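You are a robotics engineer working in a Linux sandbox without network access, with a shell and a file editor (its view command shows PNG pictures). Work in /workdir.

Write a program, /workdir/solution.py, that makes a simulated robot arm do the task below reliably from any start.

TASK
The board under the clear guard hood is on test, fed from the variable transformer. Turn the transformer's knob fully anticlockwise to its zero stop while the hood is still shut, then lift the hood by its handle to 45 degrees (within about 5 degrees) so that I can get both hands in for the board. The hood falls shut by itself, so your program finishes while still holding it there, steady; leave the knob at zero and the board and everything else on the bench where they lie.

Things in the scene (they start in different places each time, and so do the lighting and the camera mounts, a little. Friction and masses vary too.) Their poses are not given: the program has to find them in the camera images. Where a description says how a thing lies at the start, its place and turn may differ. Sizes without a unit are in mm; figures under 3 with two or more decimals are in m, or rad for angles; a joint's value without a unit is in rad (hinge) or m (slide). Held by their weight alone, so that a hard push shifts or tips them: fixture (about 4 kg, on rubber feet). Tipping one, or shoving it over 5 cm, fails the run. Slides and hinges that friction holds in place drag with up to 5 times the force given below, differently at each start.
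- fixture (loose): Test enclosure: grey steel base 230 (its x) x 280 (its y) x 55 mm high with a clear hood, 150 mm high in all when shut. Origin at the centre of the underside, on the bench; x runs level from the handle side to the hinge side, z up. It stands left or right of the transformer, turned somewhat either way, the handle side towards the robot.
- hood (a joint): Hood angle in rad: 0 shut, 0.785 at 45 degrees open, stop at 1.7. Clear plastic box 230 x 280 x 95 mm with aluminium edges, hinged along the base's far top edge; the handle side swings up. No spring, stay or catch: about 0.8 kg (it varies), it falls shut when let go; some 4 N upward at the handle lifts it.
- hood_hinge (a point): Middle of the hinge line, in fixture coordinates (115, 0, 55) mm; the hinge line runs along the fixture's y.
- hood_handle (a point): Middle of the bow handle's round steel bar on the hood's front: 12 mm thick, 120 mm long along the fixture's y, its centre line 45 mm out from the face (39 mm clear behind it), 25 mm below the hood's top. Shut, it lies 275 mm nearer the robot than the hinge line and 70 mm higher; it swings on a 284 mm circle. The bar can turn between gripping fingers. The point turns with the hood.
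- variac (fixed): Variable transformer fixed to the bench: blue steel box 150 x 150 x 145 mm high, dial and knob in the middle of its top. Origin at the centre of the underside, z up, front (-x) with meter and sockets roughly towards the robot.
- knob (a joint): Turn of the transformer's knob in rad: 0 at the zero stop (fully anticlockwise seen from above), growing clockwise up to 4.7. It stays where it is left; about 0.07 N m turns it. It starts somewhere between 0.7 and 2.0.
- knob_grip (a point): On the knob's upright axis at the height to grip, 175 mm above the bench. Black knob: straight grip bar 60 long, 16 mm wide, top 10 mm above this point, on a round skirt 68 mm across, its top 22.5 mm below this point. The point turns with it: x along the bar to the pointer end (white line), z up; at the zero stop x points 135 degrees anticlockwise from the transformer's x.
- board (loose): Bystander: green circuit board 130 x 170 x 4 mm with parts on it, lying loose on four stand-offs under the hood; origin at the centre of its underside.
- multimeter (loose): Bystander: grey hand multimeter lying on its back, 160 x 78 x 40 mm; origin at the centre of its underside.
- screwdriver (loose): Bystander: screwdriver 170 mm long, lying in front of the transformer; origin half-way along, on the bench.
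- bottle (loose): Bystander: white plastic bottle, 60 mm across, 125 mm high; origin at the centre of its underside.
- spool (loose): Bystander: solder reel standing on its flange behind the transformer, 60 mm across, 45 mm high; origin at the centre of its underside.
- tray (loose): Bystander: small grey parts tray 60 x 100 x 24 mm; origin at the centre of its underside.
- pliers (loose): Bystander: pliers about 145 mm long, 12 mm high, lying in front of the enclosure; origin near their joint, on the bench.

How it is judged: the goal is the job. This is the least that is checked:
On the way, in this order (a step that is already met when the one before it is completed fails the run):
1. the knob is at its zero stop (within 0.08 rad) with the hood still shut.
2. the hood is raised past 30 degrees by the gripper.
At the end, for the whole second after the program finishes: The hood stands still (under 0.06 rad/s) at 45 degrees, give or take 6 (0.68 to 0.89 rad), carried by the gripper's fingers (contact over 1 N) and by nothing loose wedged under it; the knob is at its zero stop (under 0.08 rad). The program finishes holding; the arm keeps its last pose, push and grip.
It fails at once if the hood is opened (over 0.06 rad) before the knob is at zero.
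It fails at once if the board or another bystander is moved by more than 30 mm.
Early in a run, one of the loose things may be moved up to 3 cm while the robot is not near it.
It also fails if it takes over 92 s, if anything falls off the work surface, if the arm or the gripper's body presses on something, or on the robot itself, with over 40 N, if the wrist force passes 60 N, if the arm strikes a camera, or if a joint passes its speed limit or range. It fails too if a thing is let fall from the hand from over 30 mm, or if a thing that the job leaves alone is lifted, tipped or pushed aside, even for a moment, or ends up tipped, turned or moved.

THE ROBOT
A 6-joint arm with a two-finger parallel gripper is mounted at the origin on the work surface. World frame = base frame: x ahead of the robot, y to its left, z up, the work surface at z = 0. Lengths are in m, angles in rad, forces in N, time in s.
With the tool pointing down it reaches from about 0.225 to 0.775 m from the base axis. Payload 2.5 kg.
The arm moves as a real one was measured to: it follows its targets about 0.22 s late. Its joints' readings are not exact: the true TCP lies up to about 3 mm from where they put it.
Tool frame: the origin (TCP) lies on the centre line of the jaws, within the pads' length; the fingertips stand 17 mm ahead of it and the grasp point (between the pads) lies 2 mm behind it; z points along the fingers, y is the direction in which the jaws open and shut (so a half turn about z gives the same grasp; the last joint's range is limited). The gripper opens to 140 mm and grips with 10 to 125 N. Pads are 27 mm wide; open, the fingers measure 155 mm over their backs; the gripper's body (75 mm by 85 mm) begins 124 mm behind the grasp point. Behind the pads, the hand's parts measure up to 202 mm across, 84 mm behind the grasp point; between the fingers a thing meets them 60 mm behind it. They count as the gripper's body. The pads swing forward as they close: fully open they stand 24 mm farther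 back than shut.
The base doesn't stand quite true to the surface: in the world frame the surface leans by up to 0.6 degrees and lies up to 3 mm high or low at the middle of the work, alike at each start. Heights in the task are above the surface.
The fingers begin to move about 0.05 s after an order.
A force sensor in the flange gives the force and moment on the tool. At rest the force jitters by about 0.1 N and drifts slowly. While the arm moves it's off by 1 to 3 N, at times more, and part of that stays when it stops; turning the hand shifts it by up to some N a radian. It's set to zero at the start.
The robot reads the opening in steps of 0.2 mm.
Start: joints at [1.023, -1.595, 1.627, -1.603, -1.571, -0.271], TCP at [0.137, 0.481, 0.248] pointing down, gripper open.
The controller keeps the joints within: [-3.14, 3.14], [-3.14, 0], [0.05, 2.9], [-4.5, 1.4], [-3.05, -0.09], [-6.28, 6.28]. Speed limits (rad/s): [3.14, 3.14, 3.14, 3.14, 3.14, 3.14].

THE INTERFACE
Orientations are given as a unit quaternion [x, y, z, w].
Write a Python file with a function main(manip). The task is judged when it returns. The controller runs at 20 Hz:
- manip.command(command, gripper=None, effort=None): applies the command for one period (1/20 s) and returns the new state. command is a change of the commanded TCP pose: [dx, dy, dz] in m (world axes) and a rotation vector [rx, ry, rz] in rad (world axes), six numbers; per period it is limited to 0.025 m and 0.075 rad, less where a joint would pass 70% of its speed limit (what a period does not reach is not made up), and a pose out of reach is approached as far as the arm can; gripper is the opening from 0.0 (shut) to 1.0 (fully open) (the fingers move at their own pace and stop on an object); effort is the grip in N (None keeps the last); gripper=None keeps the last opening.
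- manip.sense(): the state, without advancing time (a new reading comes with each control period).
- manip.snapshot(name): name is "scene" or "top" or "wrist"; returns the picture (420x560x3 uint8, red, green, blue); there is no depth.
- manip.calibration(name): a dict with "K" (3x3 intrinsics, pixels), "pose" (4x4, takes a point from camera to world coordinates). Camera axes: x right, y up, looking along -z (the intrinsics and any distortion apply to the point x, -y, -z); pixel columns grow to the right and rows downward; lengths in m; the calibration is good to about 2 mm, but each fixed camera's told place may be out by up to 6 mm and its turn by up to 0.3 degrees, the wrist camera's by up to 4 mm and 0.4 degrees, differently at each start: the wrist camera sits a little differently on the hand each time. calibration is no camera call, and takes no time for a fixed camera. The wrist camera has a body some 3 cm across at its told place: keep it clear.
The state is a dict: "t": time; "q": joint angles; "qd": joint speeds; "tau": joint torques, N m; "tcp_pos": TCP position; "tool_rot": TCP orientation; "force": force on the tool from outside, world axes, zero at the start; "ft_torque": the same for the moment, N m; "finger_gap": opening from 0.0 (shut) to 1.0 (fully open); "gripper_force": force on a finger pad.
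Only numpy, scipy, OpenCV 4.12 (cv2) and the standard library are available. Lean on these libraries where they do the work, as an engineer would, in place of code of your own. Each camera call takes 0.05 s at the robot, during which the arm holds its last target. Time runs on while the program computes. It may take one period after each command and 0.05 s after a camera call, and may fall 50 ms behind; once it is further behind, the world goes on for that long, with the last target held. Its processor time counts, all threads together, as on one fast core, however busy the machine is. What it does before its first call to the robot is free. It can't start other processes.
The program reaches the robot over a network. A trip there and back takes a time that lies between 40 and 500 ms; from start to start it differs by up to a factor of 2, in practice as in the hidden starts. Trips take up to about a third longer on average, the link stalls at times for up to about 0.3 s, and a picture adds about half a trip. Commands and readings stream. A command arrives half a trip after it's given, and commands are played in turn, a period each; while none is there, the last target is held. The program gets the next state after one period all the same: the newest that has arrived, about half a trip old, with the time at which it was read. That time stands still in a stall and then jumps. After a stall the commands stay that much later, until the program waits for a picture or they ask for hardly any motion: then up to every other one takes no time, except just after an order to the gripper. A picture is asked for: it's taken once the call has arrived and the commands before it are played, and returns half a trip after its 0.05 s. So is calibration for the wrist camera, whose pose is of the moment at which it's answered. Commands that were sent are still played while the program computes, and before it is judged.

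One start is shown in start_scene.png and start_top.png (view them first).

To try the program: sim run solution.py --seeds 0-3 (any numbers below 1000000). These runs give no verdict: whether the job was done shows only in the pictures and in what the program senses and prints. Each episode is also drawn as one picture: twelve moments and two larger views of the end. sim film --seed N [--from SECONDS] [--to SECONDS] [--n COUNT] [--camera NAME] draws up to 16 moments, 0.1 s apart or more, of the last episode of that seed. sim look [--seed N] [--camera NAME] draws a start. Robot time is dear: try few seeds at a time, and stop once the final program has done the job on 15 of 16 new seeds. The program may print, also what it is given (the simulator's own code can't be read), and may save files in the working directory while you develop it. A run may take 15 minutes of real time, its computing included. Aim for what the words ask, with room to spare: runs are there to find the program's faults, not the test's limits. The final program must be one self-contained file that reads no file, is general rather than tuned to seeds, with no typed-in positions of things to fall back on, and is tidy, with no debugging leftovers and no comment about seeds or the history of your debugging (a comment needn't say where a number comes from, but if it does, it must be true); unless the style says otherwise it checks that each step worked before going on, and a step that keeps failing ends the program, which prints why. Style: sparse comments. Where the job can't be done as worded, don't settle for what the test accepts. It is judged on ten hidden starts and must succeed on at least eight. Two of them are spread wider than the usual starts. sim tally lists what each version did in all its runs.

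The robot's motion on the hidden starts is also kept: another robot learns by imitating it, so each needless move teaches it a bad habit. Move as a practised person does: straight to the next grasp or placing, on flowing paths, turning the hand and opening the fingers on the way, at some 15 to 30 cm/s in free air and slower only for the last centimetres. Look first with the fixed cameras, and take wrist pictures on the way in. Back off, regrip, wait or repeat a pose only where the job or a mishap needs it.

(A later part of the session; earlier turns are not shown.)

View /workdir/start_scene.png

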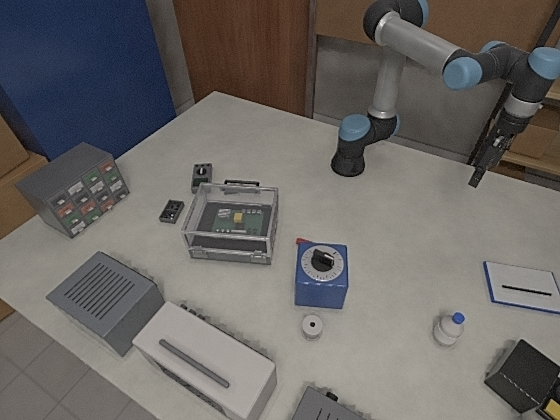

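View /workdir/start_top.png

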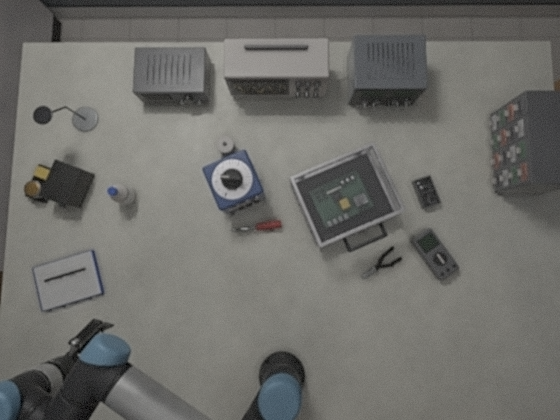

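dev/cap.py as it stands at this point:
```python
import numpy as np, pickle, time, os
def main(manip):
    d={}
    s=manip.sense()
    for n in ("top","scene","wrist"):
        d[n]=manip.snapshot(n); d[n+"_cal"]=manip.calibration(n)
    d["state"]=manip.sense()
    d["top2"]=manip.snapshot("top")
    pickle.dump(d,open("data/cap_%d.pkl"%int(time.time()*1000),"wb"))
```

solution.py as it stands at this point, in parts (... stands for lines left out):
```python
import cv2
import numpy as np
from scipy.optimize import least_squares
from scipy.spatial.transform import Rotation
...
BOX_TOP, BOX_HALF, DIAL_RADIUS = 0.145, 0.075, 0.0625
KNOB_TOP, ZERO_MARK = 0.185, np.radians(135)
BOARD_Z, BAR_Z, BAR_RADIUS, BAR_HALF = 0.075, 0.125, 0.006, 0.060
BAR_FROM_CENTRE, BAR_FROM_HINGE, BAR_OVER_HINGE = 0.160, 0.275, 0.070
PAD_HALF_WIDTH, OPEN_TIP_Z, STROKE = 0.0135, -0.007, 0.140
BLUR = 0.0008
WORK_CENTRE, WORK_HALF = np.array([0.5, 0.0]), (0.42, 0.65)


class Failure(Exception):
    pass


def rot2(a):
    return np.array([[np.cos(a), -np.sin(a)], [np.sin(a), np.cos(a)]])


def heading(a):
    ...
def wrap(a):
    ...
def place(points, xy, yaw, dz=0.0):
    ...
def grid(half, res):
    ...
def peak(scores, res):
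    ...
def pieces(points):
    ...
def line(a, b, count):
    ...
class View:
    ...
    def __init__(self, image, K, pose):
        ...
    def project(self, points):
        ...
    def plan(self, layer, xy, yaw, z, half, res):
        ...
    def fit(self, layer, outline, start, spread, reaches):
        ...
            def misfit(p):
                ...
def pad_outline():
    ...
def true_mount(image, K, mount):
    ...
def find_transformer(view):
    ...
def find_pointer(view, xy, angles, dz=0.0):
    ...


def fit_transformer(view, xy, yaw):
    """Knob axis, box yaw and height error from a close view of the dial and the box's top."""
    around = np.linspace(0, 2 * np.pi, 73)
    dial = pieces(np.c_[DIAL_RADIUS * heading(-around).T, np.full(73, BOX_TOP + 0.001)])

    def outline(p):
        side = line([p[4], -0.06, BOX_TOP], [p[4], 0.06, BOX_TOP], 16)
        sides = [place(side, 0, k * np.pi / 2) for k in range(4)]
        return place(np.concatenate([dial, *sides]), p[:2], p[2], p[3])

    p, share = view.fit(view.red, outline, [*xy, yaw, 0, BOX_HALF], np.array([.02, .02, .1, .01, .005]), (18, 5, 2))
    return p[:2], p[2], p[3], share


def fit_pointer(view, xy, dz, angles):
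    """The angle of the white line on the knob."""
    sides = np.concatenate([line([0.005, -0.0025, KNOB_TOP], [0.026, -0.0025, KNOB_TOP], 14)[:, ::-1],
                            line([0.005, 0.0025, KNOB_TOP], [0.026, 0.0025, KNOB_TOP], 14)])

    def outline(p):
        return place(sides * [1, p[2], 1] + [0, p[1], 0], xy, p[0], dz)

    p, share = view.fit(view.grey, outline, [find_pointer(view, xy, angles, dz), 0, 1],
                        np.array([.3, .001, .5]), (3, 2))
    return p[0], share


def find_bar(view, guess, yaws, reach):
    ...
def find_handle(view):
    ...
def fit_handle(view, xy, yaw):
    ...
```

```bash
cd /workdir; python3 - <<'E'
s=open("solution.py").read()
a=s.index("    def outline(p):\n        side = line([p[4]");b=s.index("def fit_pointer")
s=s[:a]+'''    side = line([BOX_HALF, -0.06, BOX_TOP], [BOX_HALF, 0.06, BOX_TOP], 16)

    # A side wall may show, so each side is free to shift and tells only the yaw.
    def outline(p):
        sides = [place(side + [p[4 + k], 0, 0], 0, k * np.pi / 2) for k in range(4)]
        return place(np.concatenate([dial, *sides]), p[:2], p[2], p[3])

    spread = np.array([0.02, 0.02, 0.1, 0.01] + [0.005] * 4)
    p, share = view.fit(view.red, outline, [*xy, yaw] + [0] * 5, spread, (18, 5, 2))
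    return p[:2], p[2], p[3], share


'''+s[b:]
s=s.replace("BOX_TOP + 0.001)])\n\n    side","BOX_TOP + 0.001)])\n    side")
s+='''

def tool_pose(state):
    pose = np.eye(4)
    pose[:3, :3] = Rotation.from_quat(state["tool_rot"]).as_matrix()
    pose[:3, 3] = state["tcp_pos"]
    return pose


def tool_yaw(state):
    return wrap(2 * np.arctan2(state["tool_rot"][1], state["tool_rot"][0]))


def ease(t, duration, ramp=0.45):
    """Progress from 0 to 1 at an even pace between two smooth ramps."""
    ramp = min(ramp, duration / 2)

    def run_up(s):
        s = max(s, 0.0)
        return s - ramp / 2 if s > ramp else (s - ramp / np.pi * np.sin(np.pi * s / ramp)) / 2

    t = min(t, duration)
    return (run_up(t) - run_up(t - duration + ramp)) / (duration - ramp)


def ticks(duration):
    return np.arange(1, np.ceil(duration / PERIOD) + 1) * PERIOD


class Arm:
    """The hand, always pointing down; a pose is (x, y, z, yaw)."""

    def __init__(self, manip):
        self.manip = manip
        image, told = manip.snapshot("wrist"), manip.calibration("wrist")
        self.state = manip.sense()
        self.K = told["K"]
        self.mount = true_mount(image, self.K, np.linalg.inv(tool_pose(self.state)) @ told["pose"])
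        self.target = self.pose()

    def pose(self):
        return np.r_[self.state["tcp_pos"], tool_yaw(self.state)]

    def gap(self):
        return self.state["finger_gap"] * STROKE

    def step(self, pose, gap=None, effort=None):
        change = pose - self.target
        self.target = np.array(pose)
        self.state = self.manip.command([*change[:3], 0, 0, change[3]],
                                        gripper=None if gap is None else gap / STROKE, effort=effort)

    def wait(self, done, limit):
        for _ in ticks(limit):
            if done():
                return True
            self.step(self.target)
        return done()

    def strokes(self, *strokes, gap=None, gap_at=0.0):
        """Play overlapping strokes, each a (pose change, start time, duration)."""
        origin = self.target
        for t in ticks(max(start + duration for _, start, duration in strokes)):
            pose = origin + sum(np.array(change) * ease(t - start, duration) for change, start, duration in strokes)
            self.step(pose, gap if t > gap_at else None)

    def travel(self, goal, clear_z, gap, rise_first=0.0):
        """One arc: up to clear_z, across while turning, and the last part straight down."""
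        dx, dy, _, turn = goal - self.target
        across = max(np.hypot(dx, dy) / SPEED, abs(turn) / TURN_SPEED) + 0.45
        self.strokes(([0, 0, clear_z - self.target[2], 0], 0, 0.7),
                     ([dx, dy, 0, turn], rise_first, across),
                     ([0, 0, goal[2] - clear_z, 0], rise_first + across - 0.45, 0.7),
                     gap=gap, gap_at=rise_first)

    def descend(self, goal, gap):
        """Line up in the first part of the way down."""
        dx, dy, dz, turn = goal - self.target
        across = max(0.3, np.hypot(dx, dy) / 0.04, abs(turn) / 0.6)
        self.strokes(([dx, dy, 0, turn], 0, across),
                     ([0, 0, dz, 0], across - 0.3, 0.35 + abs(dz) / 0.15), gap=gap)

    def look(self):
        """A wrist picture, posed between the readings before and after it."""
        before = self.state
        image = self.manip.snapshot("wrist")
        self.state = self.manip.sense()
        pose = tool_pose(self.state)
        pose[:3, 3] += PICTURE_AGE * (before["tcp_pos"] - self.state["tcp_pos"])
        return View(image, self.K, pose @ self.mount)

    def grip(self, width, effort):
        self.wait(lambda: abs(self.pose()[2] - self.target[2]) < 0.008, 1.0)
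        self.step(self.target, 0.0, effort)
        self.wait(lambda: self.state["gripper_force"] > 0.6 * effort, 1.5)
        return abs(self.gap() - width) < 0.005


def zero_knob(arm, xy, yaw, pointer):
    arm.travel(np.r_[xy, 0.225, pointer], 0.27, 0.105)
    view = arm.look()
    xy, yaw, dz, share = fit_transformer(view, xy, yaw)
    zero = yaw + ZERO_MARK
    angles = zero + np.radians(np.arange(-165, 16, 3))
    pointer, share2 = fit_pointer(view, xy, dz, angles)
    print("knob", xy, yaw, dz, share, zero - pointer, share2)
    arm.descend(np.r_[xy, KNOB_GRIP_Z, pointer], 0.045)
    print("grip", arm.grip(0.016, 25), arm.gap())
    turn = zero + 0.05 - pointer
    arm.strokes(([0, 0, 0, turn], 0, turn / TURN_SPEED + 0.45))
    arm.wait(lambda: False, 0.6)
    arm.step(arm.target, 0.05)
    arm.wait(lambda: arm.gap() > 0.03, 1.0)
    pointer, share = fit_pointer(arm.look(), xy, dz, angles)
    print("left", zero - pointer, share)


def lift_hood(arm, xy, yaw):
    arm.travel(np.r_[xy, 0.195, yaw + np.pi / 2], 0.24, 0.08, rise_first=0.3)
    xy, yaw, share = fit_handle(arm.look(), xy, yaw)
    print("handle", xy, yaw, share)
    arm.descend(np.r_[xy, BAR_GRIP_Z, yaw + np.pi / 2], 0.038)
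    print("grip", arm.grip(0.012, 25), arm.gap())
    origin, bar = arm.target, np.array([-BAR_FROM_HINGE, BAR_OVER_HINGE])
    for t in ticks(2.0):
        back, up = rot2(-np.pi / 4 * ease(t, 2.0, 0.6)) @ bar - bar
        arm.step(origin + [*(back * heading(yaw)), up, 0])
    arm.wait(lambda: False, 1.0)
    arm.look()
    arm.manip.snapshot("scene"); arm.manip.snapshot("top")


def main(manip):
    cv2.setNumThreads(1)
    try:
        told = manip.calibration("top")
        top = View(manip.snapshot("top"), told["K"], told["pose"])
        knob, box_yaw = find_transformer(top)
        pointer = find_pointer(top, knob, box_yaw + np.radians(np.arange(-10, 120, 2)))
        handle, hood_yaw = find_handle(top)
        arm = Arm(manip)
        zero_knob(arm, knob, box_yaw, pointer)
        lift_hood(arm, handle, hood_yaw)
    except Failure as why:
        print("Stopped:", why)
'''
s=s.replace("\n\nclass Failure","\nPERIOD, SPEED, TURN_SPEED = 0.05, 0.28, 1.1\nPICTURE_AGE = 0.3\nKNOB_GRIP_Z, BAR_GRIP_Z = 0.180, 0.117\n\n\nclass Failure")
open("solution.py","w").write(s)
E
cat > dev/wrap.py <<'E'

_main = main
def main(manip):
    import pickle, time
    log = {"cmd": [], "pics": [], "cal": {}}
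    class M:
        def command(s, c, gripper=None, effort=None):
            st = manip.command(c, gripper=gripper, effort=effort); log["cmd"].append((np.array(c), gripper, st)); return st
        def sense(s): return manip.sense()
        def snapshot(s, n):
            b = manip.sense(); im = manip.snapshot(n); log["pics"].append(dict(name=n, img=im, before=b, after=manip.sense())); return im
        def calibration(s, n):
            log["cal"][n] = c = manip.calibration(n); return c
    m = M()
    try:
        _main(m)
        m.snapshot("wrist"); m.snapshot("scene"); m.snapshot("top"); m.calibration("scene")
    finally:
        pickle.dump(log, open("data/cap_%d.pkl" % int(time.time() * 1000), "wb"))
E
cat > dev/go.sh <<'E'
cd /workdir; cat ${SRC:-solution.py} dev/wrap.py > dev/logged.py
for s in "$@"; do sim run dev/logged.py --seeds $s-$s | grep -v '^1 run'; mv data/cap_1*.pkl data/r$s.pkl; done
E
cat > dev/tr.py <<'E'
import sys,pickle,numpy as np
np.set_printoptions(suppress=True,linewidth=200)
d=pickle.load(open(f"/workdir/data/r{sys.argv[1]}.pkl","rb"));a,b=float(sys.argv[2]),float(sys.argv[3]);k=int(sys.argv[4]) if len(sys.argv)>4 else 1
s=d["pics"][0]["after"];yaw=lambda s:2*np.arctan2(s["tool_rot"][1],s["tool_rot"][0])
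cur=np.r_[s["tcp_pos"],yaw(s)]
for i,(c,g,s) in enumerate(d["cmd"]):
    cur=cur+c[[0,1,2,5]]
    if a<=s["t"]<=b and i%k==0:
        print("%.2f cmd %6.1f %6.1f %6.1f %.3f | %6.1f %6.1f %6.1f %.3f | gap %5.1f gf %4.1f | F %5.1f %5.1f %5.1f  Mz %6.3f"%(s["t"],*cur[:3]*1e3,cur[3],*s["tcp_pos"]*1e3,yaw(s)%(2*np.pi),s["finger_gap"]*140,s["gripper_force"],*s["force"],s["ft_torque"][2]),g or "")
E
bash dev/go.sh 0; python3 dev/tr.py 0 3 20
```

```text
seed 0: ran (16.87 s, 0.06 s of it while the program computed)
  peaks (forces smoothed over 0.04 s; joint_speed as a share of its limit): {'wrist_N': 27.78, 'joint_speed': 0.5}
  printed:
    knob [ 0.59775238 -0.06513924] 0.360355778275735 -0.00014998878262891205 0.9705882352941176 1.8557546695092242 1.0
    grip True 0.014879999999999999
    left -0.005228483673674678 1.0
    handle [0.40567572 0.32950613] -0.4615708998889516 0.5
    grip True 0.011315
seed 0 drawn, picture: /workdir/pics/film_17_0.png
3.02 cmd  583.1  -45.2  267.9 0.872 |  537.6   10.4  270.6 0.916 | gap 104.9 gf  0.0 | F   2.4  -2.5   0.7  Mz -0.017 0.7499999999999999
3.07 cmd  589.5  -52.8  265.0 0.866 |  546.6   -0.3  270.6 0.907 | gap 104.9 gf  0.0 | F   3.1  -0.7   0.1  Mz -0.015 0.7499999999999999
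3.12 cmd  594.4  -58.5  260.7 0.861 |  556.9  -12.6  270.4 0.897 | gap 104.9 gf  0.0 | F   3.3  -1.4  -0.5  Mz -0.014 0.7499999999999999
3.17 cmd  597.7  -62.5  255.2 0.858 |  564.0  -21.0  269.8 0.890 | gap 104.9 gf  0.0 | F   3.2  -1.2  -0.5  Mz -0.029 0.7499999999999999
3.22 cmd  599.7  -64.7  249.0 0.856 |  571.9  -30.4  268.6 0.883 | gap 104.9 gf  0.0 | F   3.4  -2.3   1.1  Mz -0.027 0.7499999999999999
3.27 cmd  600.5  -65.7  242.6 0.855 |  578.9  -38.9  266.4 0.876 | gap 104.9 gf  0.0 | F   4.0  -1.8   1.2  Mz -0.020 0.7499999999999999
3.33 cmd  600.7  -65.9  236.7 0.855 |  585.7  -47.2  262.6 0.870 | gap 104.9 gf  0.0 | F   4.6  -2.7   0.2  Mz -0.023 0.7499999999999999
3.37 cmd  600.7  -65.9  231.8 0.855 |  589.6  -52.0  259.1 0.866 | gap 104.9 gf  0.0 | F   3.7  -3.1   0.3  Mz -0.019 0.7499999999999999
3.42 cmd  600.7  -65.9  228.3 0.855 |  593.1  -56.4  254.3 0.862 | gap 104.9 gf  0.0 | F   3.3  -2.1   0.4  Mz -0.024 0.7499999999999999
3.47 cmd  600.7  -65.9  226.1 0.855 |  595.6  -59.6  249.1 0.860 | gap 104.9 gf  0.0 | F   3.4  -1.3   0.3  Mz -0.021 0.7499999999999999
3.52 cmd  600.7  -65.9  225.2 0.855 |  597.6  -62.1  243.2 0.858 | gap 104.9 gf  0.0 | F   4.2  -1.5  -0.6  Mz -0.027 0.7499999999999999
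3.58 cmd  600.7  -65.9  225.0 0.855 |  598.7  -63.4  238.5 0.857 | gap 104.9 gf  0.0 | F   3.6  -1.8  -0.6  Mz -0.018 0.7499999999999999
3.62 cmd  600.7  -65.9  225.0 0.855 |  599.3  -64.2  235.2 0.856 | gap 104.9 gf  0.0 | F   3.4  -2.1  -1.2  Mz -0.019 0.7499999999999999
3.79 cmd  600.6  -65.9  224.9 0.855 |  600.3  -65.5  227.5 0.855 | gap 104.9 gf  0.0 | F   3.6  -1.7  -0.1  Mz -0.019 0.3214285714285714
3.85 cmd  600.1  -65.7  224.0 0.856 |  600.5  -65.7  226.5 0.855 | gap 104.2 gf  0.0 | F   3.6  -1.8   0.1  Mz -0.010 0.3214285714285714
3.89 cmd  599.2  -65.5  221.7 0.858 |  600.5  -65.7  226.0 0.855 | gap  95.0 gf  0.0 | F   3.6  -1.6  -0.3  Mz -0.021 0.3214285714285714
3.94 cmd  598.3  -65.3  217.9 0.860 |  600.5  -65.8  225.6 0.855 | gap  82.6 gf  0.0 | F   3.3  -1.3  -0.3  Mz -0.016 0.3214285714285714
4.00 cmd  597.8  -65.2  212.4 0.861 |  600.4  -65.8  224.9 0.856 | gap  68.0 gf  0.0 | F   3.0  -1.1   0.2  Mz -0.026 0.3214285714285714
4.05 cmd  597.8  -65.1  205.9 0.861 |  600.0  -65.7  223.7 0.856 | gap  55.6 gf  0.0 | F   3.6  -1.2   0.3  Mz -0.025 0.3214285714285714
4.09 cmd  597.8  -65.1  199.1 0.861 |  599.7  -65.6  222.2 0.857 | gap  46.3 gf  0.0 | F   3.6  -1.2   0.6  Mz -0.025 0.3214285714285714
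4.15 cmd  597.8  -65.1  192.6 0.861 |  599.2  -65.5  218.9 0.858 | gap  44.9 gf  0.0 | F   3.5  -1.2   0.8  Mz -0.030 0.3214285714285714
4.19 cmd  597.8  -65.1  187.1 0.861 |  598.9  -65.4  215.7 0.859 | gap  44.9 gf  0.0 | F   3.6  -1.8   0.6  Mz -0.020 0.3214285714285714
4.24 cmd  597.8  -65.1  183.3 0.861 |  598.6  -65.4  210.9 0.860 | gap  44.9 gf  0.0 | F   3.7  -2.1   1.1  Mz -0.020 0.3214285714285714
4.29 cmd  597.8  -65.1  181.0 0.861 |  598.4  -65.3  205.6 0.860 | gap  44.9 gf  0.0 | F   3.3  -1.3   0.1  Mz -0.022 0.3214285714285714
4.35 cmd  597.8  -65.1  180.1 0.861 |  598.2  -65.3  199.3 0.860 | gap  44.9 gf  0.0 | F   3.4  -2.2  -0.9  Mz -0.019 0.3214285714285714
4.39 cmd  597.8  -65.1  180.0 0.861 |  598.1  -65.2  195.1 0.860 | gap  44.9 gf  0.0 | F   3.1  -1.1  -0.5  Mz -0.014 0.3214285714285714
4.44 cmd  597.8  -65.1  180.0 0.861 |  598.0  -65.2  190.8 0.861 | gap  44.9 gf  0.0 | F   3.9  -1.7  -0.4  Mz -0.020 0.3214285714285714
4.49 cmd  597.8  -65.1  180.0 0.861 |  597.9  -65.2  187.4 0.861 | gap  44.9 gf  0.0 | F   3.7  -1.2  -0.4  Mz -0.027 
4.55 cmd  597.8  -65.1  180.0 0.861 |  597.8  -65.1  184.6 0.861 | gap  44.9 gf  0.0 | F   3.8  -1.1  -0.2  Mz -0.021 
4.59 cmd  597.8  -65.1  180.0 0.861 |  597.8  -65.1  183.2 0.861 | gap  44.9 gf  0.0 | F   3.7  -1.4  -0.4  Mz -0.020 
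4.65 cmd  597.8  -65.1  180.0 0.861 |  597.8  -65.1  182.0 0.861 | gap  33.0 gf  0.0 | F   3.4  -1.4  -0.3  Mz -0.020 
4.69 cmd  597.8  -65.1  180.0 0.861 |  597.8  -65.1  181.4 0.861 | gap  22.6 gf  0.0 | F   3.1  -1.5   0.0  Mz -0.024 
4.74 cmd  597.8  -65.1  180.0 0.861 |  598.0  -65.4  181.2 0.861 | gap  14.9 gf 26.8 | F   2.0  -1.6   3.3  Mz -0.118 
4.79 cmd  597.8  -65.1  180.0 0.861 |  598.0  -65.4  181.1 0.861 | gap  14.9 gf 27.4 | F   1.9  -2.0   8.3  Mz -0.110 
4.84 cmd  597.8  -65.1  180.0 0.865 |  598.0  -65.4  181.1 0.861 | gap  14.9 gf 27.5 | F   1.4  -1.5   9.6  Mz -0.113 
4.89 cmd  597.8  -65.1  180.0 0.875 |  598.0  -65.4  181.1 0.861 | gap  14.9 gf 27.6 | F   1.2  -1.6  10.1  Mz -0.118 
4.95 cmd  597.8  -65.1  180.0 0.893 |  598.0  -65.4  181.1 0.861 | gap  14.9 gf 27.7 | F   0.9  -1.4  10.7  Mz -0.166 
4.99 cmd  597.8  -65.1  180.0 0.921 |  598.0  -65.4  181.1 0.863 | gap  14.9 gf 27.7 | F   0.9  -1.7  11.2  Mz -0.204 
5.04 cmd  597.8  -65.1  180.0 0.958 |  598.0  -65.4  181.1 0.867 | gap  14.9 gf 27.7 | F   0.5  -1.9  11.4  Mz -0.206 
5.10 cmd  597.8  -65.1  180.0 1.003 |  598.0  -65.4  181.0 0.877 | gap  14.9 gf 27.7 | F   0.2  -1.5  11.4  Mz -0.211 
5.14 cmd  597.8  -65.1  180.0 1.054 |  598.0  -65.4  181.1 0.888 | gap  14.9 gf 27.7 | F  -0.1  -1.8  11.0  Mz -0.210 
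5.19 cmd  597.8  -65.1  180.0 1.108 |  598.0  -65.4  181.1 0.909 | gap  14.9 gf 27.7 | F  -0.2  -2.1  12.2  Mz -0.208 
5.24 cmd  597.8  -65.1  180.0 1.163 |  598.0  -65.4  181.1 0.936 | gap  14.9 gf 27.8 | F   0.2  -1.3  11.9  Mz -0.220 
5.29 cmd  597.8  -65.1  180.0 1.218 |  598.0  -65.4  181.1 0.971 | gap  14.9 gf 27.8 | F  -0.1  -1.0  11.9  Mz -0.220 
5.34 cmd  597.8  -65.1  180.0 1.273 |  598.0  -65.4  181.1 1.011 | gap  14.9 gf 27.8 | F  -1.0  -0.4  12.2  Mz -0.221 
5.39 cmd  597.8  -65.1  180.0 1.328 |  598.0  -65.4  181.1 1.056 | gap  14.9 gf 27.8 | F  -1.3  -0.0  11.8  Mz -0.220 
5.44 cmd  597.8  -65.1  180.0 1.383 |  598.0  -65.4  181.1 1.104 | gap  14.9 gf 27.8 | F  -2.0  -0.6  12.5  Mz -0.208 
5.49 cmd  597.8  -65.1  180.0 1.438 |  598.0  -65.4  181.0 1.154 | gap  14.9 gf 27.8 | F  -2.2  -0.6  12.5  Mz -0.223 
5.55 cmd  597.8  -65.1  180.0 1.493 |  598.0  -65.4  181.0 1.215 | gap  14.9 gf 27.8 | F  -3.0   0.6  13.1  Mz -0.220 
5.59 cmd  597.8  -65.1  180.0 1.548 |  598.0  -65.4  181.1 1.259 | gap  14.9 gf 27.8 | F  -4.5   0.6  12.5  Mz -0.205 
5.64 cmd  597.8  -65.1  180.0 1.603 |  598.0  -65.4  181.0 1.313 | gap  14.9 gf 27.8 | F  -4.6   0.4  12.1  Mz -0.212 
5.70 cmd  597.8  -65.1  180.0 1.658 |  598.0  -65.4  181.0 1.376 | gap  14.9 gf 27.8 | F  -4.8   0.2  12.2  Mz -0.207 
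5.74 cmd  597.8  -65.1  180.0 1.713 |  598.0  -65.4  181.0 1.421 | gap  14.9 gf 27.8 | F  -5.0   0.4  13.1  Mz -0.215 
5.79 cmd  597.8  -65.1  180.0 1.768 |  597.9  -65.4  181.0 1.476 | gap  14.9 gf 27.8 | F  -5.6  -0.0  12.6  Mz -0.213 
5.85 cmd  597.8  -65.1  180.0 1.823 |  597.9  -65.4  181.0 1.540 | gap  14.9 gf 27.8 | F  -6.4   0.5  12.1  Mz -0.211 
5.89 cmd  597.8  -65.1  180.0 1.878 |  597.9  -65.4  181.0 1.586 | gap  14.9 gf 27.8 | F  -7.1  -0.4  12.7  Mz -0.206 
5.94 cmd  597.8  -65.1  180.0 1.933 |  597.9  -65.4  181.0 1.641 | gap  14.9 gf 27.8 | F  -7.2   0.2  12.3  Mz -0.206 
5.99 cmd  597.8  -65.1  180.0 1.988 |  597.9  -65.4  181.0 1.696 | gap  14.9 gf 27.8 | F  -7.9   1.2  12.6  Mz -0.217 
6.05 cmd  597.8  -65.1  180.0 2.043 |  597.9  -65.4  181.0 1.760 | gap  14.9 gf 27.8 | F  -9.4   0.1  12.6  Mz -0.209 
6.09 cmd  597.8  -65.1  180.0 2.098 |  597.9  -65.4  181.0 1.806 | gap  14.9 gf 27.8 | F  -9.3   0.3  11.9  Mz -0.204 
6.15 cmd  597.8  -65.1  180.0 2.153 |  597.9  -65.4  181.0 1.870 | gap  14.9 gf 27.8 | F -10.2   0.0  12.9  Mz -0.219 
6.19 cmd  597.8  -65.1  180.0 2.208 |  597.9  -65.4  181.0 1.916 | gap  14.9 gf 27.8 | F -10.9  -1.3  12.5  Mz -0.206 
6.25 cmd  597.8  -65.1  180.0 2.263 |  597.9  -65.4  181.0 1.980 | gap  14.9 gf 27.8 | F -12.1  -0.8  12.6  Mz -0.214 
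6.29 cmd  597.8  -65.1  180.0 2.318 |  597.9  -65.4  181.0 2.025 | gap  14.9 gf 27.8 | F -12.4  -1.5  13.0  Mz -0.212 
6.34 cmd  597.8  -65.1  180.0 2.373 |  597.9  -65.4  181.0 2.080 | gap  14.9 gf 27.8 | F -12.5  -1.4  12.6  Mz -0.218 
6.39 cmd  597.8  -65.1  180.0 2.428 |  597.9  -65.4  181.0 2.135 | gap  14.9 gf 27.8 | F -13.0  -2.3  12.4  Mz -0.212 
6.44 cmd  597.8  -65.1  180.0 2.483 |  597.8  -65.5  181.0 2.190 | gap  14.9 gf 27.8 | F -13.8  -1.9  12.1  Mz -0.217 
6.49 cmd  597.8  -65.1  180.0 2.538 |  597.8  -65.5  181.0 2.245 | gap  14.9 gf 27.8 | F -14.5  -2.6  12.1  Mz -0.223 
6.54 cmd  597.8  -65.1  180.0 2.592 |  597.8  -65.5  181.0 2.300 | gap  14.9 gf 27.7 | F -15.0  -3.4  12.6  Mz -0.221 
6.59 cmd  597.8  -65.1  180.0 2.641 |  597.8  -65.5  181.0 2.355 | gap  14.9 gf 27.7 | F -15.1  -3.6  12.2  Mz -0.233 
6.64 cmd  597.8  -65.1  180.0 2.684 |  597.8  -65.5  181.1 2.410 | gap  14.9 gf 27.7 | F -15.1  -4.0  12.7  Mz -0.239 
6.69 cmd  597.8  -65.1  180.0 2.717 |  597.8  -65.5  181.1 2.465 | gap  14.9 gf 27.7 | F -14.5  -4.1  12.6  Mz -0.230 
6.74 cmd  597.8  -65.1  180.0 2.742 |  597.8  -65.5  181.0 2.517 | gap  14.9 gf 27.8 | F -16.4  -4.9  12.7  Mz -0.242 
6.79 cmd  597.8  -65.1  180.0 2.757 |  597.8  -65.5  181.0 2.567 | gap  14.9 gf 27.8 | F -16.5  -5.6  12.3  Mz -0.236 
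6.84 cmd  597.8  -65.1  180.0 2.764 |  597.8  -65.5  181.0 2.612 | gap  14.9 gf 27.8 | F -16.3  -5.9  12.2  Mz -0.241 
6.89 cmd  597.8  -65.1  180.0 2.766 |  597.8  -65.5  181.0 2.651 | gap  14.9 gf 27.8 | F -16.5  -6.3  13.5  Mz -0.247 
6.94 cmd  597.8  -65.1  180.0 2.767 |  597.8  -65.5  181.0 2.683 | gap  14.9 gf 27.8 | F -16.8  -6.5  12.6  Mz -0.235 
6.99 cmd  597.8  -65.1  180.0 2.767 |  597.8  -65.6  181.0 2.708 | gap  14.9 gf 27.8 | F -16.7  -6.8  12.3  Mz -0.242 
7.05 cmd  597.8  -65.1  180.0 2.767 |  597.8  -65.6  181.0 2.729 | gap  14.9 gf 28.3 | F -16.9  -7.4  12.7  Mz -0.590 
7.10 cmd  597.8  -65.1  180.0 2.767 |  597.8  -65.6  181.1 2.741 | gap  14.9 gf 30.4 | F -17.1  -6.4  12.8  Mz -0.828 
7.14 cmd  597.8  -65.1  180.0 2.767 |  597.8  -65.6  181.1 2.748 | gap  14.9 gf 32.1 | F -17.1  -6.4  13.2  Mz -0.949 
7.19 cmd  597.8  -65.1  180.0 2.767 |  597.8  -65.6  181.1 2.754 | gap  14.9 gf 33.6 | F -16.8  -6.4  13.1  Mz -1.046 
7.24 cmd  597.8  -65.1  180.0 2.767 |  597.8  -65.6  181.1 2.758 | gap  14.9 gf 34.7 | F -16.5  -6.2  12.5  Mz -1.105 
7.30 cmd  597.8  -65.1  180.0 2.767 |  597.8  -65.6  181.1 2.761 | gap  14.9 gf 35.5 | F -16.7  -6.6  12.6  Mz -1.148 
7.34 cmd  597.8  -65.1  180.0 2.767 |  597.8  -65.6  181.1 2.762 | gap  14.9 gf 35.9 | F -16.7  -6.8  12.6  Mz -1.163 
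7.39 cmd  597.8  -65.1  180.0 2.767 |  597.8  -65.6  181.1 2.763 | gap  14.9 gf 36.2 | F -16.8  -6.7  12.8  Mz -1.189 
7.44 cmd  597.8  -65.1  180.0 2.767 |  597.8  -65.6  181.1 2.764 | gap  14.9 gf 36.4 | F -16.9  -6.7  12.5  Mz -1.198 
7.49 cmd  597.8  -65.1  180.0 2.767 |  597.8  -65.6  181.1 2.764 | gap  14.9 gf 36.5 | F -16.7  -6.7  12.7  Mz -1.209 
7.55 cmd  597.8  -65.1  180.0 2.767 |  597.8  -65.6  181.1 2.765 | gap  14.9 gf 36.6 | F -16.7  -6.7  12.8  Mz -1.203 
7.60 cmd  597.8  -65.1  180.0 2.767 |  597.8  -65.6  181.1 2.765 | gap  14.9 gf 36.7 | F -16.6  -6.8  12.7  Mz -1.212 0.35714285714285715
7.64 cmd  597.8  -65.1  180.0 2.767 |  597.8  -65.6  181.1 2.765 | gap  14.9 gf 36.7 | F -16.5  -6.6  12.7  Mz -1.214 
7.70 cmd  597.8  -65.1  180.0 2.767 |  597.8  -65.3  180.5 2.766 | gap  26.8 gf  0.0 | F -10.8  -6.2  -0.5  Mz -0.043 
7.74 cmd  597.8  -65.1  180.0 2.767 |  597.7  -65.2  180.2 2.766 | gap  37.2 gf  0.0 | F -10.7  -6.1  -0.3  Mz -0.046 
7.91 cmd  597.8  -65.1  180.1 2.767 |  597.8  -65.1  180.0 2.767 | gap  50.1 gf  0.0 | F -10.6  -6.3  -0.2  Mz -0.041 
7.96 cmd  597.8  -65.1  181.1 2.767 |  597.8  -65.1  180.0 2.767 | gap  50.1 gf  0.0 | F -10.6  -6.3  -0.1  Mz -0.044 
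8.01 cmd  597.8  -65.1  183.5 2.767 |  597.8  -65.1  180.0 2.767 | gap  50.1 gf  0.0 | F -10.6  -6.2  -0.0  Mz -0.040 
8.06 cmd  597.8  -65.1  187.8 2.767 |  597.7  -65.1  180.1 2.767 | gap  50.1 gf  0.0 | F -10.4  -6.2  -0.5  Mz -0.045 
8.11 cmd  597.8  -65.1  194.0 2.767 |  597.7  -65.1  180.4 2.767 | gap  50.1 gf  0.0 | F -10.3  -6.2  -0.5  Mz -0.040 
8.16 cmd  597.8  -65.1  201.6 2.767 |  597.7  -65.1  181.3 2.767 | gap  50.1 gf  0.0 | F -10.8  -6.4  -0.8  Mz -0.039 0.5714285714285714
8.22 cmd  597.7  -65.0  210.0 2.766 |  597.6  -65.1  183.6 2.767 | gap  50.8 gf  0.0 | F -11.5  -6.3  -0.7  Mz -0.049 0.5714285714285714
8.26 cmd  597.3  -64.1  218.4 2.762 |  597.6  -65.1  186.2 2.767 | gap  60.0 gf  0.0 | F -10.5  -6.7  -1.0  Mz -0.045 0.5714285714285714
8.31 cmd  596.2  -61.9  226.0 2.753 |  597.7  -65.1  190.5 2.766 | gap  72.4 gf  0.0 | F -11.5  -6.7  -0.7  Mz -0.053 0.5714285714285714
8.37 cmd  594.2  -57.7  232.2 2.736 |  597.7  -65.0  197.1 2.766 | gap  79.8 gf  0.0 | F -11.1  -7.5  -1.3  Mz -0.040 0.5714285714285714
8.41 cmd  591.2  -51.3  236.5 2.710 |  597.7  -64.7  202.5 2.765 | gap  80.0 gf  0.0 | F -11.0  -6.9  -0.5  Mz -0.046 0.5714285714285714
8.46 cmd  587.2  -42.9  238.9 2.675 |  597.4  -63.9  209.3 2.761 | gap  80.0 gf  0.0 | F -10.8  -7.0  -0.3  Mz -0.035 0.5714285714285714
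8.52 cmd  582.3  -32.5  239.9 2.633 |  596.4  -61.7  217.1 2.751 | gap  80.0 gf  0.0 | F -11.2  -7.1  -0.1  Mz -0.037 0.5714285714285714
8.56 cmd  576.8  -20.7  240.0 2.584 |  595.2  -59.1  222.2 2.740 | gap  80.0 gf  0.0 | F -10.6  -7.5   0.3  Mz -0.037 0.5714285714285714
8.62 cmd  570.9   -8.2  240.0 2.533 |  592.6  -53.5  228.1 2.717 | gap  80.0 gf  0.0 | F -10.3  -8.5  -0.2  Mz -0.025 0.5714285714285714
8.66 cmd  564.9    4.5  240.0 2.481 |  590.1  -48.1  231.3 2.695 | gap  80.0 gf  0.0 | F -10.4  -8.5  -0.6  Mz -0.040 0.5714285714285714
8.71 cmd  558.9   17.2  240.0 2.429 |  586.4  -40.0  234.2 2.662 | gap  80.0 gf  0.0 | F -10.0  -7.6   1.0  Mz -0.028 0.5714285714285714
8.76 cmd  553.0   29.8  240.0 2.377 |  582.1  -30.6  236.2 2.624 | gap  80.0 gf  0.0 | F  -8.5  -5.9   0.1  Mz -0.029 0.5714285714285714
8.81 cmd  547.0   42.5  240.0 2.325 |  577.3  -20.2  237.6 2.582 | gap  80.0 gf  0.0 | F  -9.8  -5.4  -0.5  Mz -0.034 0.5714285714285714
8.86 cmd  541.0   55.1  240.0 2.273 |  572.1   -8.9  238.5 2.537 | gap  80.0 gf  0.0 | F -10.4  -5.3  -1.0  Mz -0.025 0.5714285714285714
8.92 cmd  535.0   67.8  240.0 2.222 |  565.7    4.8  239.2 2.481 | gap  80.0 gf  0.0 | F -10.3  -4.6   0.8  Mz -0.020 0.5714285714285714
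8.97 cmd  529.1   80.5  240.0 2.170 |  560.1   17.0  239.6 2.432 | gap  80.0 gf  0.0 | F  -9.9  -5.4   0.9  Mz -0.015 0.5714285714285714
9.01 cmd  523.1   93.1  240.0 2.118 |  555.3   27.2  239.8 2.390 | gap  80.0 gf  0.0 | F  -9.3  -4.0   0.7  Mz -0.014 0.5714285714285714
9.07 cmd  517.1  105.8  240.0 2.066 |  548.6   41.7  240.0 2.331 | gap  80.0 gf  0.0 | F  -9.5  -4.4   0.3  Mz  0.001 0.5714285714285714
9.11 cmd  511.1  118.5  240.0 2.014 |  543.7   52.2  240.0 2.289 | gap  80.0 gf  0.0 | F  -9.4  -3.4  -0.2  Mz -0.005 0.5714285714285714
9.16 cmd  505.2  131.1  240.0 1.962 |  537.8   64.7  240.1 2.237 | gap  80.0 gf  0.0 | F  -7.7  -2.5   0.1  Mz -0.004 0.5714285714285714
9.22 cmd  499.2  143.8  240.0 1.910 |  530.9   79.4  240.1 2.177 | gap  80.0 gf  0.0 | F  -8.6  -3.3  -1.0  Mz -0.002 0.5714285714285714
9.26 cmd  493.2  156.4  240.0 1.858 |  525.9   90.0  240.1 2.134 | gap  80.0 gf  0.0 | F  -7.4  -2.1   0.4  Mz -0.008 0.5714285714285714
9.31 cmd  487.3  169.1  240.0 1.806 |  520.0  102.6  240.1 2.082 | gap  80.0 gf  0.0 | F  -7.5  -2.6  -0.7  Mz  0.003 0.5714285714285714
9.36 cmd  481.3  181.8  240.0 1.754 |  514.0  115.2  240.1 2.030 | gap  80.0 gf  0.0 | F  -6.4  -0.5  -0.2  Mz -0.007 0.5714285714285714
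9.42 cmd  475.3  194.4  240.0 1.703 |  507.1  130.0  240.1 1.970 | gap  80.0 gf  0.0 | F  -6.1  -1.6   0.4  Mz  0.008 0.5714285714285714
9.46 cmd  469.3  207.1  240.0 1.651 |  502.1  140.5  240.1 1.927 | gap  80.0 gf  0.0 | F  -5.8  -1.7   0.5  Mz  0.012 0.5714285714285714
9.52 cmd  463.4  219.8  240.0 1.599 |  495.2  155.3  240.1 1.866 | gap  80.0 gf  0.0 | F  -6.2  -0.6  -0.5  Mz  0.011 0.5714285714285714
9.56 cmd  457.4  232.4  240.0 1.547 |  490.2  165.8  240.1 1.823 | gap  80.0 gf  0.0 | F  -4.5  -0.8  -0.4  Mz  0.009 0.5714285714285714
9.61 cmd  451.4  245.1  240.0 1.495 |  484.3  178.4  240.1 1.771 | gap  80.0 gf  0.0 | F  -3.0  -1.0   1.3  Mz  0.006 0.5714285714285714
9.67 cmd  445.4  257.7  240.0 1.443 |  477.3  193.2  240.1 1.710 | gap  80.0 gf  0.0 | F  -3.8  -1.2   0.9  Mz  0.011 0.5714285714285714
9.71 cmd  439.5  270.4  240.0 1.391 |  472.3  203.7  240.0 1.667 | gap  80.0 gf  0.0 | F  -4.2  -0.3  -0.7  Mz  0.010 0.5714285714285714
9.76 cmd  433.5  283.0  239.9 1.340 |  466.4  216.3  240.0 1.615 | gap  80.0 gf  0.0 | F  -2.5  -0.1   0.0  Mz  0.003 0.5714285714285714
9.82 cmd  427.9  294.9  239.3 1.291 |  459.4  231.1  240.0 1.555 | gap  80.0 gf  0.0 | F  -2.1   0.3  -0.7  Mz  0.006 0.5714285714285714
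9.86 cmd  422.9  305.4  237.6 1.248 |  454.5  241.6  240.0 1.512 | gap  80.0 gf  0.0 | F  -3.2  -0.2  -0.2  Mz  0.005 0.5714285714285714
9.91 cmd  418.8  314.1  234.5 1.212 |  448.5  254.2  240.0 1.460 | gap  80.0 gf  0.0 | F  -1.9   0.8  -0.6  Mz  0.008 0.5714285714285714
9.96 cmd  415.7  320.7  230.1 1.185 |  442.7  266.5  239.8 1.409 | gap  80.0 gf  0.0 | F  -2.3  -0.1  -0.7  Mz  0.013 0.5714285714285714
10.01 cmd  413.7  325.1  224.5 1.167 |  437.1  278.3  239.1 1.361 | gap  80.0 gf  0.0 | F  -1.8   1.4  -1.1  Mz -0.005 0.5714285714285714
10.06 cmd  412.5  327.6  218.2 1.157 |  431.9  289.2  237.8 1.316 | gap  80.0 gf  0.0 | F   0.2   1.7   0.5  Mz -0.006 0.5714285714285714
10.12 cmd  412.0  328.6  211.8 1.153 |  426.5  300.4  235.2 1.271 | gap  80.0 gf  0.0 | F   1.1   0.6  -0.8  Mz -0.003 0.5714285714285714
10.16 cmd  411.9  328.8  206.0 1.152 |  423.2  307.1  232.4 1.244 | gap  80.0 gf  0.0 | F  -0.5   1.5  -0.4  Mz  0.004 0.5714285714285714
10.21 cmd  411.9  328.8  201.3 1.152 |  420.0  313.6  228.4 1.217 | gap  80.0 gf  0.0 | F  -0.6   1.0   0.1  Mz -0.006 0.5714285714285714
10.26 cmd  411.9  328.8  197.9 1.152 |  417.5  318.5  223.7 1.197 | gap  80.0 gf  0.0 | F  -0.6   0.4  -0.2  Mz  0.002 0.5714285714285714
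10.31 cmd  411.9  328.8  196.0 1.152 |  415.7  321.9  218.5 1.182 | gap  80.0 gf  0.0 | F   0.5  -0.3   0.3  Mz -0.003 0.5714285714285714
10.36 cmd  411.9  328.8  195.1 1.152 |  414.5  324.3  213.4 1.172 | gap  80.0 gf  0.0 | F   0.8  -0.6   0.1  Mz -0.003 0.5714285714285714
10.41 cmd  411.9  328.8  195.0 1.152 |  413.6  325.9  208.7 1.165 | gap  80.0 gf  0.0 | F   0.4   0.5  -0.1  Mz -0.008 0.5714285714285714
10.46 cmd  411.9  328.8  195.0 1.152 |  413.0  326.9  204.8 1.161 | gap  80.0 gf  0.0 | F   1.2   0.3  -0.9  Mz -0.003 0.5714285714285714
10.63 cmd  411.8  328.8  194.9 1.151 |  412.1  328.4  197.4 1.154 | gap  80.0 gf  0.0 | F   1.5  -0.8   0.2  Mz  0.001 0.2714285714285714
10.68 cmd  410.7  328.9  194.2 1.144 |  412.1  328.5  196.7 1.153 | gap  80.0 gf  0.0 | F   1.3  -0.4   0.4  Mz -0.001 0.2714285714285714
10.72 cmd  408.8  329.1  192.5 1.131 |  412.0  328.6  196.1 1.153 | gap  70.1 gf  0.0 | F   1.2  -0.5   0.2  Mz -0.004 0.2714285714285714
10.78 cmd  406.9  329.4  189.4 1.118 |  411.9  328.7  195.6 1.151 | gap  55.6 gf  0.0 | F   1.0  -0.5   0.5  Mz  0.000 0.2714285714285714
10.83 cmd  405.9  329.5  184.7 1.110 |  411.4  328.8  195.0 1.148 | gap  43.1 gf  0.0 | F   1.2  -0.4   0.6  Mz -0.008 0.2714285714285714
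10.88 cmd  405.7  329.5  178.4 1.109 |  410.6  328.9  194.1 1.143 | gap  38.1 gf  0.0 | F   1.3  -0.2   1.0  Mz -0.008 0.2714285714285714
10.93 cmd  405.7  329.5  170.8 1.109 |  409.8  329.0  192.8 1.137 | gap  38.0 gf  0.0 | F   1.3  -0.6   0.0  Mz  0.006 0.2714285714285714
10.97 cmd  405.7  329.5  162.2 1.109 |  408.8  329.2  190.5 1.129 | gap  38.0 gf  0.0 | F   1.6  -0.7   0.6  Mz -0.010 0.2714285714285714
11.03 cmd  405.7  329.5  153.3 1.109 |  408.0  329.3  187.0 1.124 | gap  38.0 gf  0.0 | F   1.4  -0.8   1.1  Mz -0.000 0.2714285714285714
11.07 cmd  405.7  329.5  144.6 1.109 |  407.3  329.5  182.4 1.119 | gap  38.0 gf  0.0 | F   0.9  -0.2  -0.1  Mz -0.004 0.2714285714285714
11.12 cmd  405.7  329.5  136.5 1.109 |  406.9  329.6  176.6 1.116 | gap  38.0 gf  0.0 | F   1.0  -0.6   0.8  Mz -0.008 0.2714285714285714
11.18 cmd  405.7  329.5  129.7 1.109 |  406.7  329.6  169.8 1.114 | gap  38.0 gf  0.0 | F   0.5  -0.2   0.3  Mz -0.009 0.2714285714285714
11.22 cmd  405.7  329.5  124.3 1.109 |  406.5  329.7  162.3 1.112 | gap  38.0 gf  0.0 | F   1.5  -0.1   0.4  Mz -0.017 0.2714285714285714
11.28 cmd  405.7  329.5  120.6 1.109 |  406.3  329.7  154.7 1.111 | gap  38.0 gf  0.0 | F   0.5  -0.4   0.2  Mz -0.002 0.2714285714285714
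11.32 cmd  405.7  329.5  118.3 1.109 |  406.2  329.7  147.2 1.110 | gap  38.0 gf  0.0 | F   0.4  -0.9  -0.5  Mz -0.001 0.2714285714285714
11.38 cmd  405.7  329.5  117.3 1.109 |  406.1  329.6  139.2 1.110 | gap  38.0 gf  0.0 | F   1.2  -0.4  -0.2  Mz -0.010 0.2714285714285714
11.43 cmd  405.7  329.5  117.0 1.109 |  406.0  329.6  134.2 1.110 | gap  38.0 gf  0.0 | F   1.8  -1.2  -1.6  Mz -0.008 0.2714285714285714
11.47 cmd  405.7  329.5  117.0 1.109 |  405.9  329.6  129.3 1.110 | gap  38.0 gf  0.0 | F   1.6  -0.3  -1.8  Mz -0.005 0.2714285714285714
11.53 cmd  405.7  329.5  117.0 1.109 |  405.8  329.5  125.4 1.109 | gap  38.0 gf  0.0 | F   1.3  -0.3  -0.6  Mz -0.009 
11.57 cmd  405.7  329.5  117.0 1.109 |  405.7  329.5  122.6 1.109 | gap  38.0 gf  0.0 | F   1.7  -0.3  -0.3  Mz -0.011 
11.62 cmd  405.7  329.5  117.0 1.109 |  405.7  329.5  120.7 1.109 | gap  38.0 gf  0.0 | F   1.1  -0.4   0.3  Mz -0.011 
11.68 cmd  405.7  329.5  117.0 1.109 |  405.7  329.5  119.4 1.109 | gap  38.0 gf  0.0 | F   1.3  -0.9   0.0  Mz -0.008 
11.72 cmd  405.7  329.5  117.0 1.109 |  405.7  329.5  118.5 1.109 | gap  28.1 gf  0.0 | F   1.8  -0.5   0.2  Mz -0.013 
11.78 cmd  405.7  329.5  117.0 1.109 |  405.7  329.5  118.0 1.109 | gap  15.7 gf  0.6 | F   2.0  -0.8   0.7  Mz  0.007 
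11.82 cmd  405.7  329.5  117.0 1.109 |  404.9  330.0  117.8 1.110 | gap  11.3 gf 24.9 | F  -9.0   0.4  12.8  Mz  0.489 
11.88 cmd  405.7  329.5  117.0 1.109 |  404.9  330.1  117.8 1.110 | gap  11.3 gf 24.9 | F  -9.9  -0.2  13.7  Mz  0.487 
11.93 cmd  405.8  329.5  117.3 1.109 |  404.9  330.1  117.7 1.110 | gap  11.3 gf 25.0 | F -10.4  -0.4  15.0  Mz  0.482 
11.97 cmd  405.9  329.4  118.2 1.109 |  404.9  330.1  117.7 1.110 | gap  11.3 gf 25.0 | F -10.3  -0.8  15.4  Mz  0.493 
12.03 cmd  406.3  329.2  119.7 1.109 |  404.9  330.1  117.7 1.110 | gap  11.3 gf 25.0 | F -10.5  -0.7  15.1  Mz  0.494 
12.07 cmd  406.9  328.9  122.0 1.109 |  404.9  330.0  117.8 1.110 | gap  11.3 gf 24.8 | F  -9.7   0.1  13.1  Mz  0.493 
12.13 cmd  407.7  328.5  125.4 1.109 |  404.9  330.0  117.9 1.110 | gap  11.3 gf 24.4 | F  -7.9   1.1   6.1  Mz  0.482 
12.18 cmd  408.8  327.9  129.7 1.109 |  404.9  329.9  118.3 1.110 | gap  11.3 gf 24.2 | F  -4.7   3.7  -3.5  Mz  0.473 
12.22 cmd  410.3  327.2  134.9 1.109 |  405.1  329.8  118.9 1.110 | gap  11.3 gf 24.2 | F  -5.0   4.4  -3.2  Mz  0.466 
12.28 cmd  412.2  326.3  141.0 1.109 |  405.5  329.5  120.9 1.110 | gap  11.3 gf 24.2 | F  -5.8   4.6  -3.4  Mz  0.473 
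12.32 cmd  414.4  325.2  147.7 1.109 |  406.1  329.3  123.0 1.110 | gap  11.3 gf 24.2 | F  -6.5   5.3  -3.1  Mz  0.468 
12.38 cmd  416.9  323.9  154.8 1.109 |  406.9  328.9  126.3 1.110 | gap  11.3 gf 24.3 | F  -7.4   4.9  -3.2  Mz  0.472 
12.43 cmd  419.7  322.6  162.1 1.109 |  408.0  328.4  130.3 1.111 | gap  11.3 gf 24.4 | F  -8.4   5.5  -3.0  Mz  0.460 
12.47 cmd  422.6  321.1  169.3 1.109 |  409.3  327.8  135.2 1.111 | gap  11.3 gf 24.4 | F  -9.9   5.7  -1.3  Mz  0.466 
12.53 cmd  425.8  319.5  176.4 1.109 |  411.0  327.0  140.7 1.111 | gap  11.3 gf 24.4 | F -11.9   6.6  -1.2  Mz  0.465 
12.58 cmd  429.1  317.8  183.5 1.109 |  413.3  326.0  147.9 1.111 | gap  11.3 gf 24.5 | F -13.3   7.1   0.2  Mz  0.460 
12.62 cmd  432.6  316.1  190.4 1.109 |  415.2  325.1  153.3 1.111 | gap  11.3 gf 24.7 | F -15.7   7.3   1.4  Mz  0.466 
12.68 cmd  436.3  314.3  197.2 1.109 |  417.8  324.0  160.0 1.111 | gap  11.3 gf 24.5 | F -14.8   7.2   1.5  Mz  0.463 
12.73 cmd  440.2  312.3  203.9 1.109 |  421.3  322.4  168.1 1.111 | gap  11.3 gf 24.3 | F -14.1   7.4   2.7  Mz  0.463 
12.78 cmd  444.2  310.3  210.5 1.109 |  424.5  321.0  175.1 1.111 | gap  11.3 gf 24.3 | F -14.3   8.5   3.5  Mz  0.461 
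12.82 cmd  448.4  308.3  216.9 1.109 |  427.2  319.7  180.9 1.111 | gap  11.3 gf 24.3 | F -13.8   8.6   4.1  Mz  0.462 
12.88 cmd  452.7  306.1  223.2 1.109 |  430.7  318.1  187.8 1.111 | gap  11.3 gf 24.3 | F -14.4   9.5   4.8  Mz  0.456 
12.93 cmd  457.3  303.9  229.4 1.109 |  435.0  316.2  195.8 1.111 | gap  11.3 gf 24.2 | F -14.1  10.0   5.6  Mz  0.450 
12.97 cmd  461.9  301.5  235.4 1.109 |  438.2  314.7  201.4 1.111 | gap  11.3 gf 24.3 | F -13.1  10.3   6.7  Mz  0.453 
13.03 cmd  466.7  299.1  241.3 1.109 |  442.2  312.8  208.1 1.111 | gap  11.3 gf 24.2 | F -13.8  10.4   7.0  Mz  0.450 
13.07 cmd  471.7  296.7  247.0 1.109 |  446.3  310.9  214.7 1.111 | gap  11.3 gf 24.3 | F -12.9  12.4   8.0  Mz  0.450 
13.13 cmd  476.8  294.1  252.6 1.109 |  451.4  308.5  222.2 1.111 | gap  11.3 gf 24.3 | F -13.4  12.4   9.4  Mz  0.452 
13.18 cmd  482.0  291.5  258.0 1.109 |  455.2  306.8  227.4 1.111 | gap  11.3 gf 24.3 | F -13.1  13.5   9.9  Mz  0.451 
13.22 cmd  487.4  288.9  263.2 1.109 |  459.8  304.6  233.6 1.111 | gap  11.3 gf 24.3 | F -13.3  13.6  10.6  Mz  0.442 
13.28 cmd  492.8  286.2  268.3 1.109 |  464.6  302.3  239.6 1.112 | gap  11.3 gf 24.3 | F -13.1  14.7  10.7  Mz  0.445 
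13.32 cmd  498.2  283.5  273.0 1.109 |  469.5  300.0  245.5 1.112 | gap  11.3 gf 24.4 | F -12.7  15.0  12.6  Mz  0.449 
13.38 cmd  503.3  280.9  277.2 1.109 |  475.5  297.2  252.2 1.112 | gap  11.3 gf 24.4 | F -11.9  16.3  12.9  Mz  0.444 
13.43 cmd  508.0  278.6  280.9 1.109 |  479.8  295.2  256.9 1.112 | gap  11.3 gf 24.4 | F -12.0  17.6  15.2  Mz  0.442 
13.47 cmd  512.1  276.6  284.0 1.109 |  485.1  292.7  262.2 1.112 | gap  11.3 gf 24.4 | F -10.7  15.9  14.8  Mz  0.476 
13.53 cmd  515.5  274.9  286.4 1.109 |  490.4  290.1  267.3 1.112 | gap  11.3 gf 24.6 | F  -9.7  17.7  15.4  Mz  0.492 
13.58 cmd  518.1  273.6  288.2 1.109 |  496.4  287.3  272.7 1.112 | gap  11.3 gf 24.9 | F  -8.6  18.7  17.2  Mz  0.517 
13.62 cmd  520.0  272.6  289.5 1.109 |  500.5  285.4  276.1 1.112 | gap  11.3 gf 24.9 | F  -8.0  19.0  15.9  Mz  0.532 
13.68 cmd  521.2  272.0  290.3 1.109 |  505.7  282.9  280.4 1.112 | gap  11.3 gf 25.0 | F  -6.3  20.5  16.9  Mz  0.532 
13.72 cmd  521.8  271.7  290.8 1.109 |  508.9  281.3  283.0 1.112 | gap  11.3 gf 25.0 | F  -5.1  21.2  15.7  Mz  0.543 
13.78 cmd  522.1  271.6  290.9 1.109 |  512.3  279.7  285.5 1.112 | gap  11.3 gf 25.0 | F  -3.4  21.6  15.8  Mz  0.575 
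13.82 cmd  522.1  271.6  291.0 1.109 |  515.0  278.4  287.7 1.112 | gap  11.3 gf 24.9 | F  -2.3  20.6  13.8  Mz  0.562 
13.88 cmd  522.1  271.6  291.0 1.109 |  517.2  277.4  289.2 1.112 | gap  11.3 gf 25.0 | F  -2.7  23.2  15.3  Mz  0.553 
13.93 cmd  522.1  271.6  291.0 1.109 |  518.9  276.5  290.4 1.112 | gap  11.3 gf 24.9 | F  -3.0  22.7  15.4  Mz  0.531 
13.97 cmd  522.1  271.6  291.0 1.109 |  519.8  276.1  291.1 1.112 | gap  11.3 gf 24.8 | F  -1.6  21.8  13.9  Mz  0.548 
14.03 cmd  522.1  271.6  291.0 1.109 |  520.5  275.5  291.5 1.112 | gap  11.3 gf 25.0 | F  -2.1  20.3  13.3  Mz  0.561 
14.07 cmd  522.1  271.6  291.0 1.109 |  520.9  275.1  291.8 1.112 | gap  11.3 gf 25.0 | F  -1.9  20.4  13.4  Mz  0.552 
14.13 cmd  522.1  271.6  291.0 1.109 |  521.3  274.9  292.0 1.112 | gap  11.3 gf 25.0 | F  -1.8  20.6  13.1  Mz  0.555 
14.18 cmd  522.1  271.6  291.0 1.109 |  521.5  274.9  292.2 1.112 | gap  11.3 gf 25.0 | F  -1.9  20.8  13.2  Mz  0.550 
14.22 cmd  522.1  271.6  291.0 1.109 |  521.6  274.8  292.2 1.112 | gap  11.3 gf 25.0 | F  -1.7  20.9  13.1  Mz  0.551 
14.28 cmd  522.1  271.6  291.0 1.109 |  521.7  274.8  292.3 1.112 | gap  11.3 gf 25.0 | F  -1.6  20.7  13.0  Mz  0.555 
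14.32 cmd  522.1  271.6  291.0 1.109 |  521.7  274.8  292.3 1.112 | gap  11.3 gf 25.0 | F  -1.5  20.9  12.8  Mz  0.553 
14.38 cmd  522.1  271.6  291.0 1.109 |  521.8  274.7  292.4 1.112 | gap  11.3 gf 25.0 | F  -1.7  20.8  13.0  Mz  0.560 
14.43 cmd  522.1  271.6  291.0 1.109 |  521.8  274.7  292.4 1.112 | gap  11.3 gf 25.0 | F  -1.6  20.7  12.7  Mz  0.551 
14.47 cmd  522.1  271.6  291.0 1.109 |  521.8  274.7  292.4 1.112 | gap  11.3 gf 24.9 | F  -1.5  20.7  12.9  Mz  0.557 
14.53 cmd  522.1  271.6  291.0 1.109 |  521.8  274.7  292.4 1.112 | gap  11.3 gf 24.9 | F  -1.3  20.7  13.0  Mz  0.553 
14.58 cmd  522.1  271.6  291.0 1.109 |  521.8  274.7  292.4 1.112 | gap  11.3 gf 24.9 | F  -1.5  20.9  12.6  Mz  0.550 
14.62 cmd  522.1  271.6  291.0 1.109 |  521.8  274.7  292.4 1.112 | gap  11.3 gf 24.9 | F  -1.6  20.5  12.7  Mz  0.548 
14.68 cmd  522.1  271.6  291.0 1.109 |  521.8  274.7  292.4 1.112 | gap  11.3 gf 24.9 | F  -1.6  20.7  12.7  Mz  0.549 
14.72 cmd  522.1  271.6  291.0 1.109 |  521.8  274.7  292.4 1.112 | gap  11.3 gf 24.9 | F  -1.7  20.7  12.8  Mz  0.557 
14.78 cmd  522.1  271.6  291.0 1.109 |  521.8  274.7  292.4 1.112 | gap  11.3 gf 24.9 | F  -1.5  20.7  12.7  Mz  0.553 
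14.83 cmd  522.1  271.6  291.0 1.109 |  521.8  274.7  292.4 1.112 | gap  11.3 gf 24.9 | F  -1.8  20.6  12.8  Mz  0.557
```

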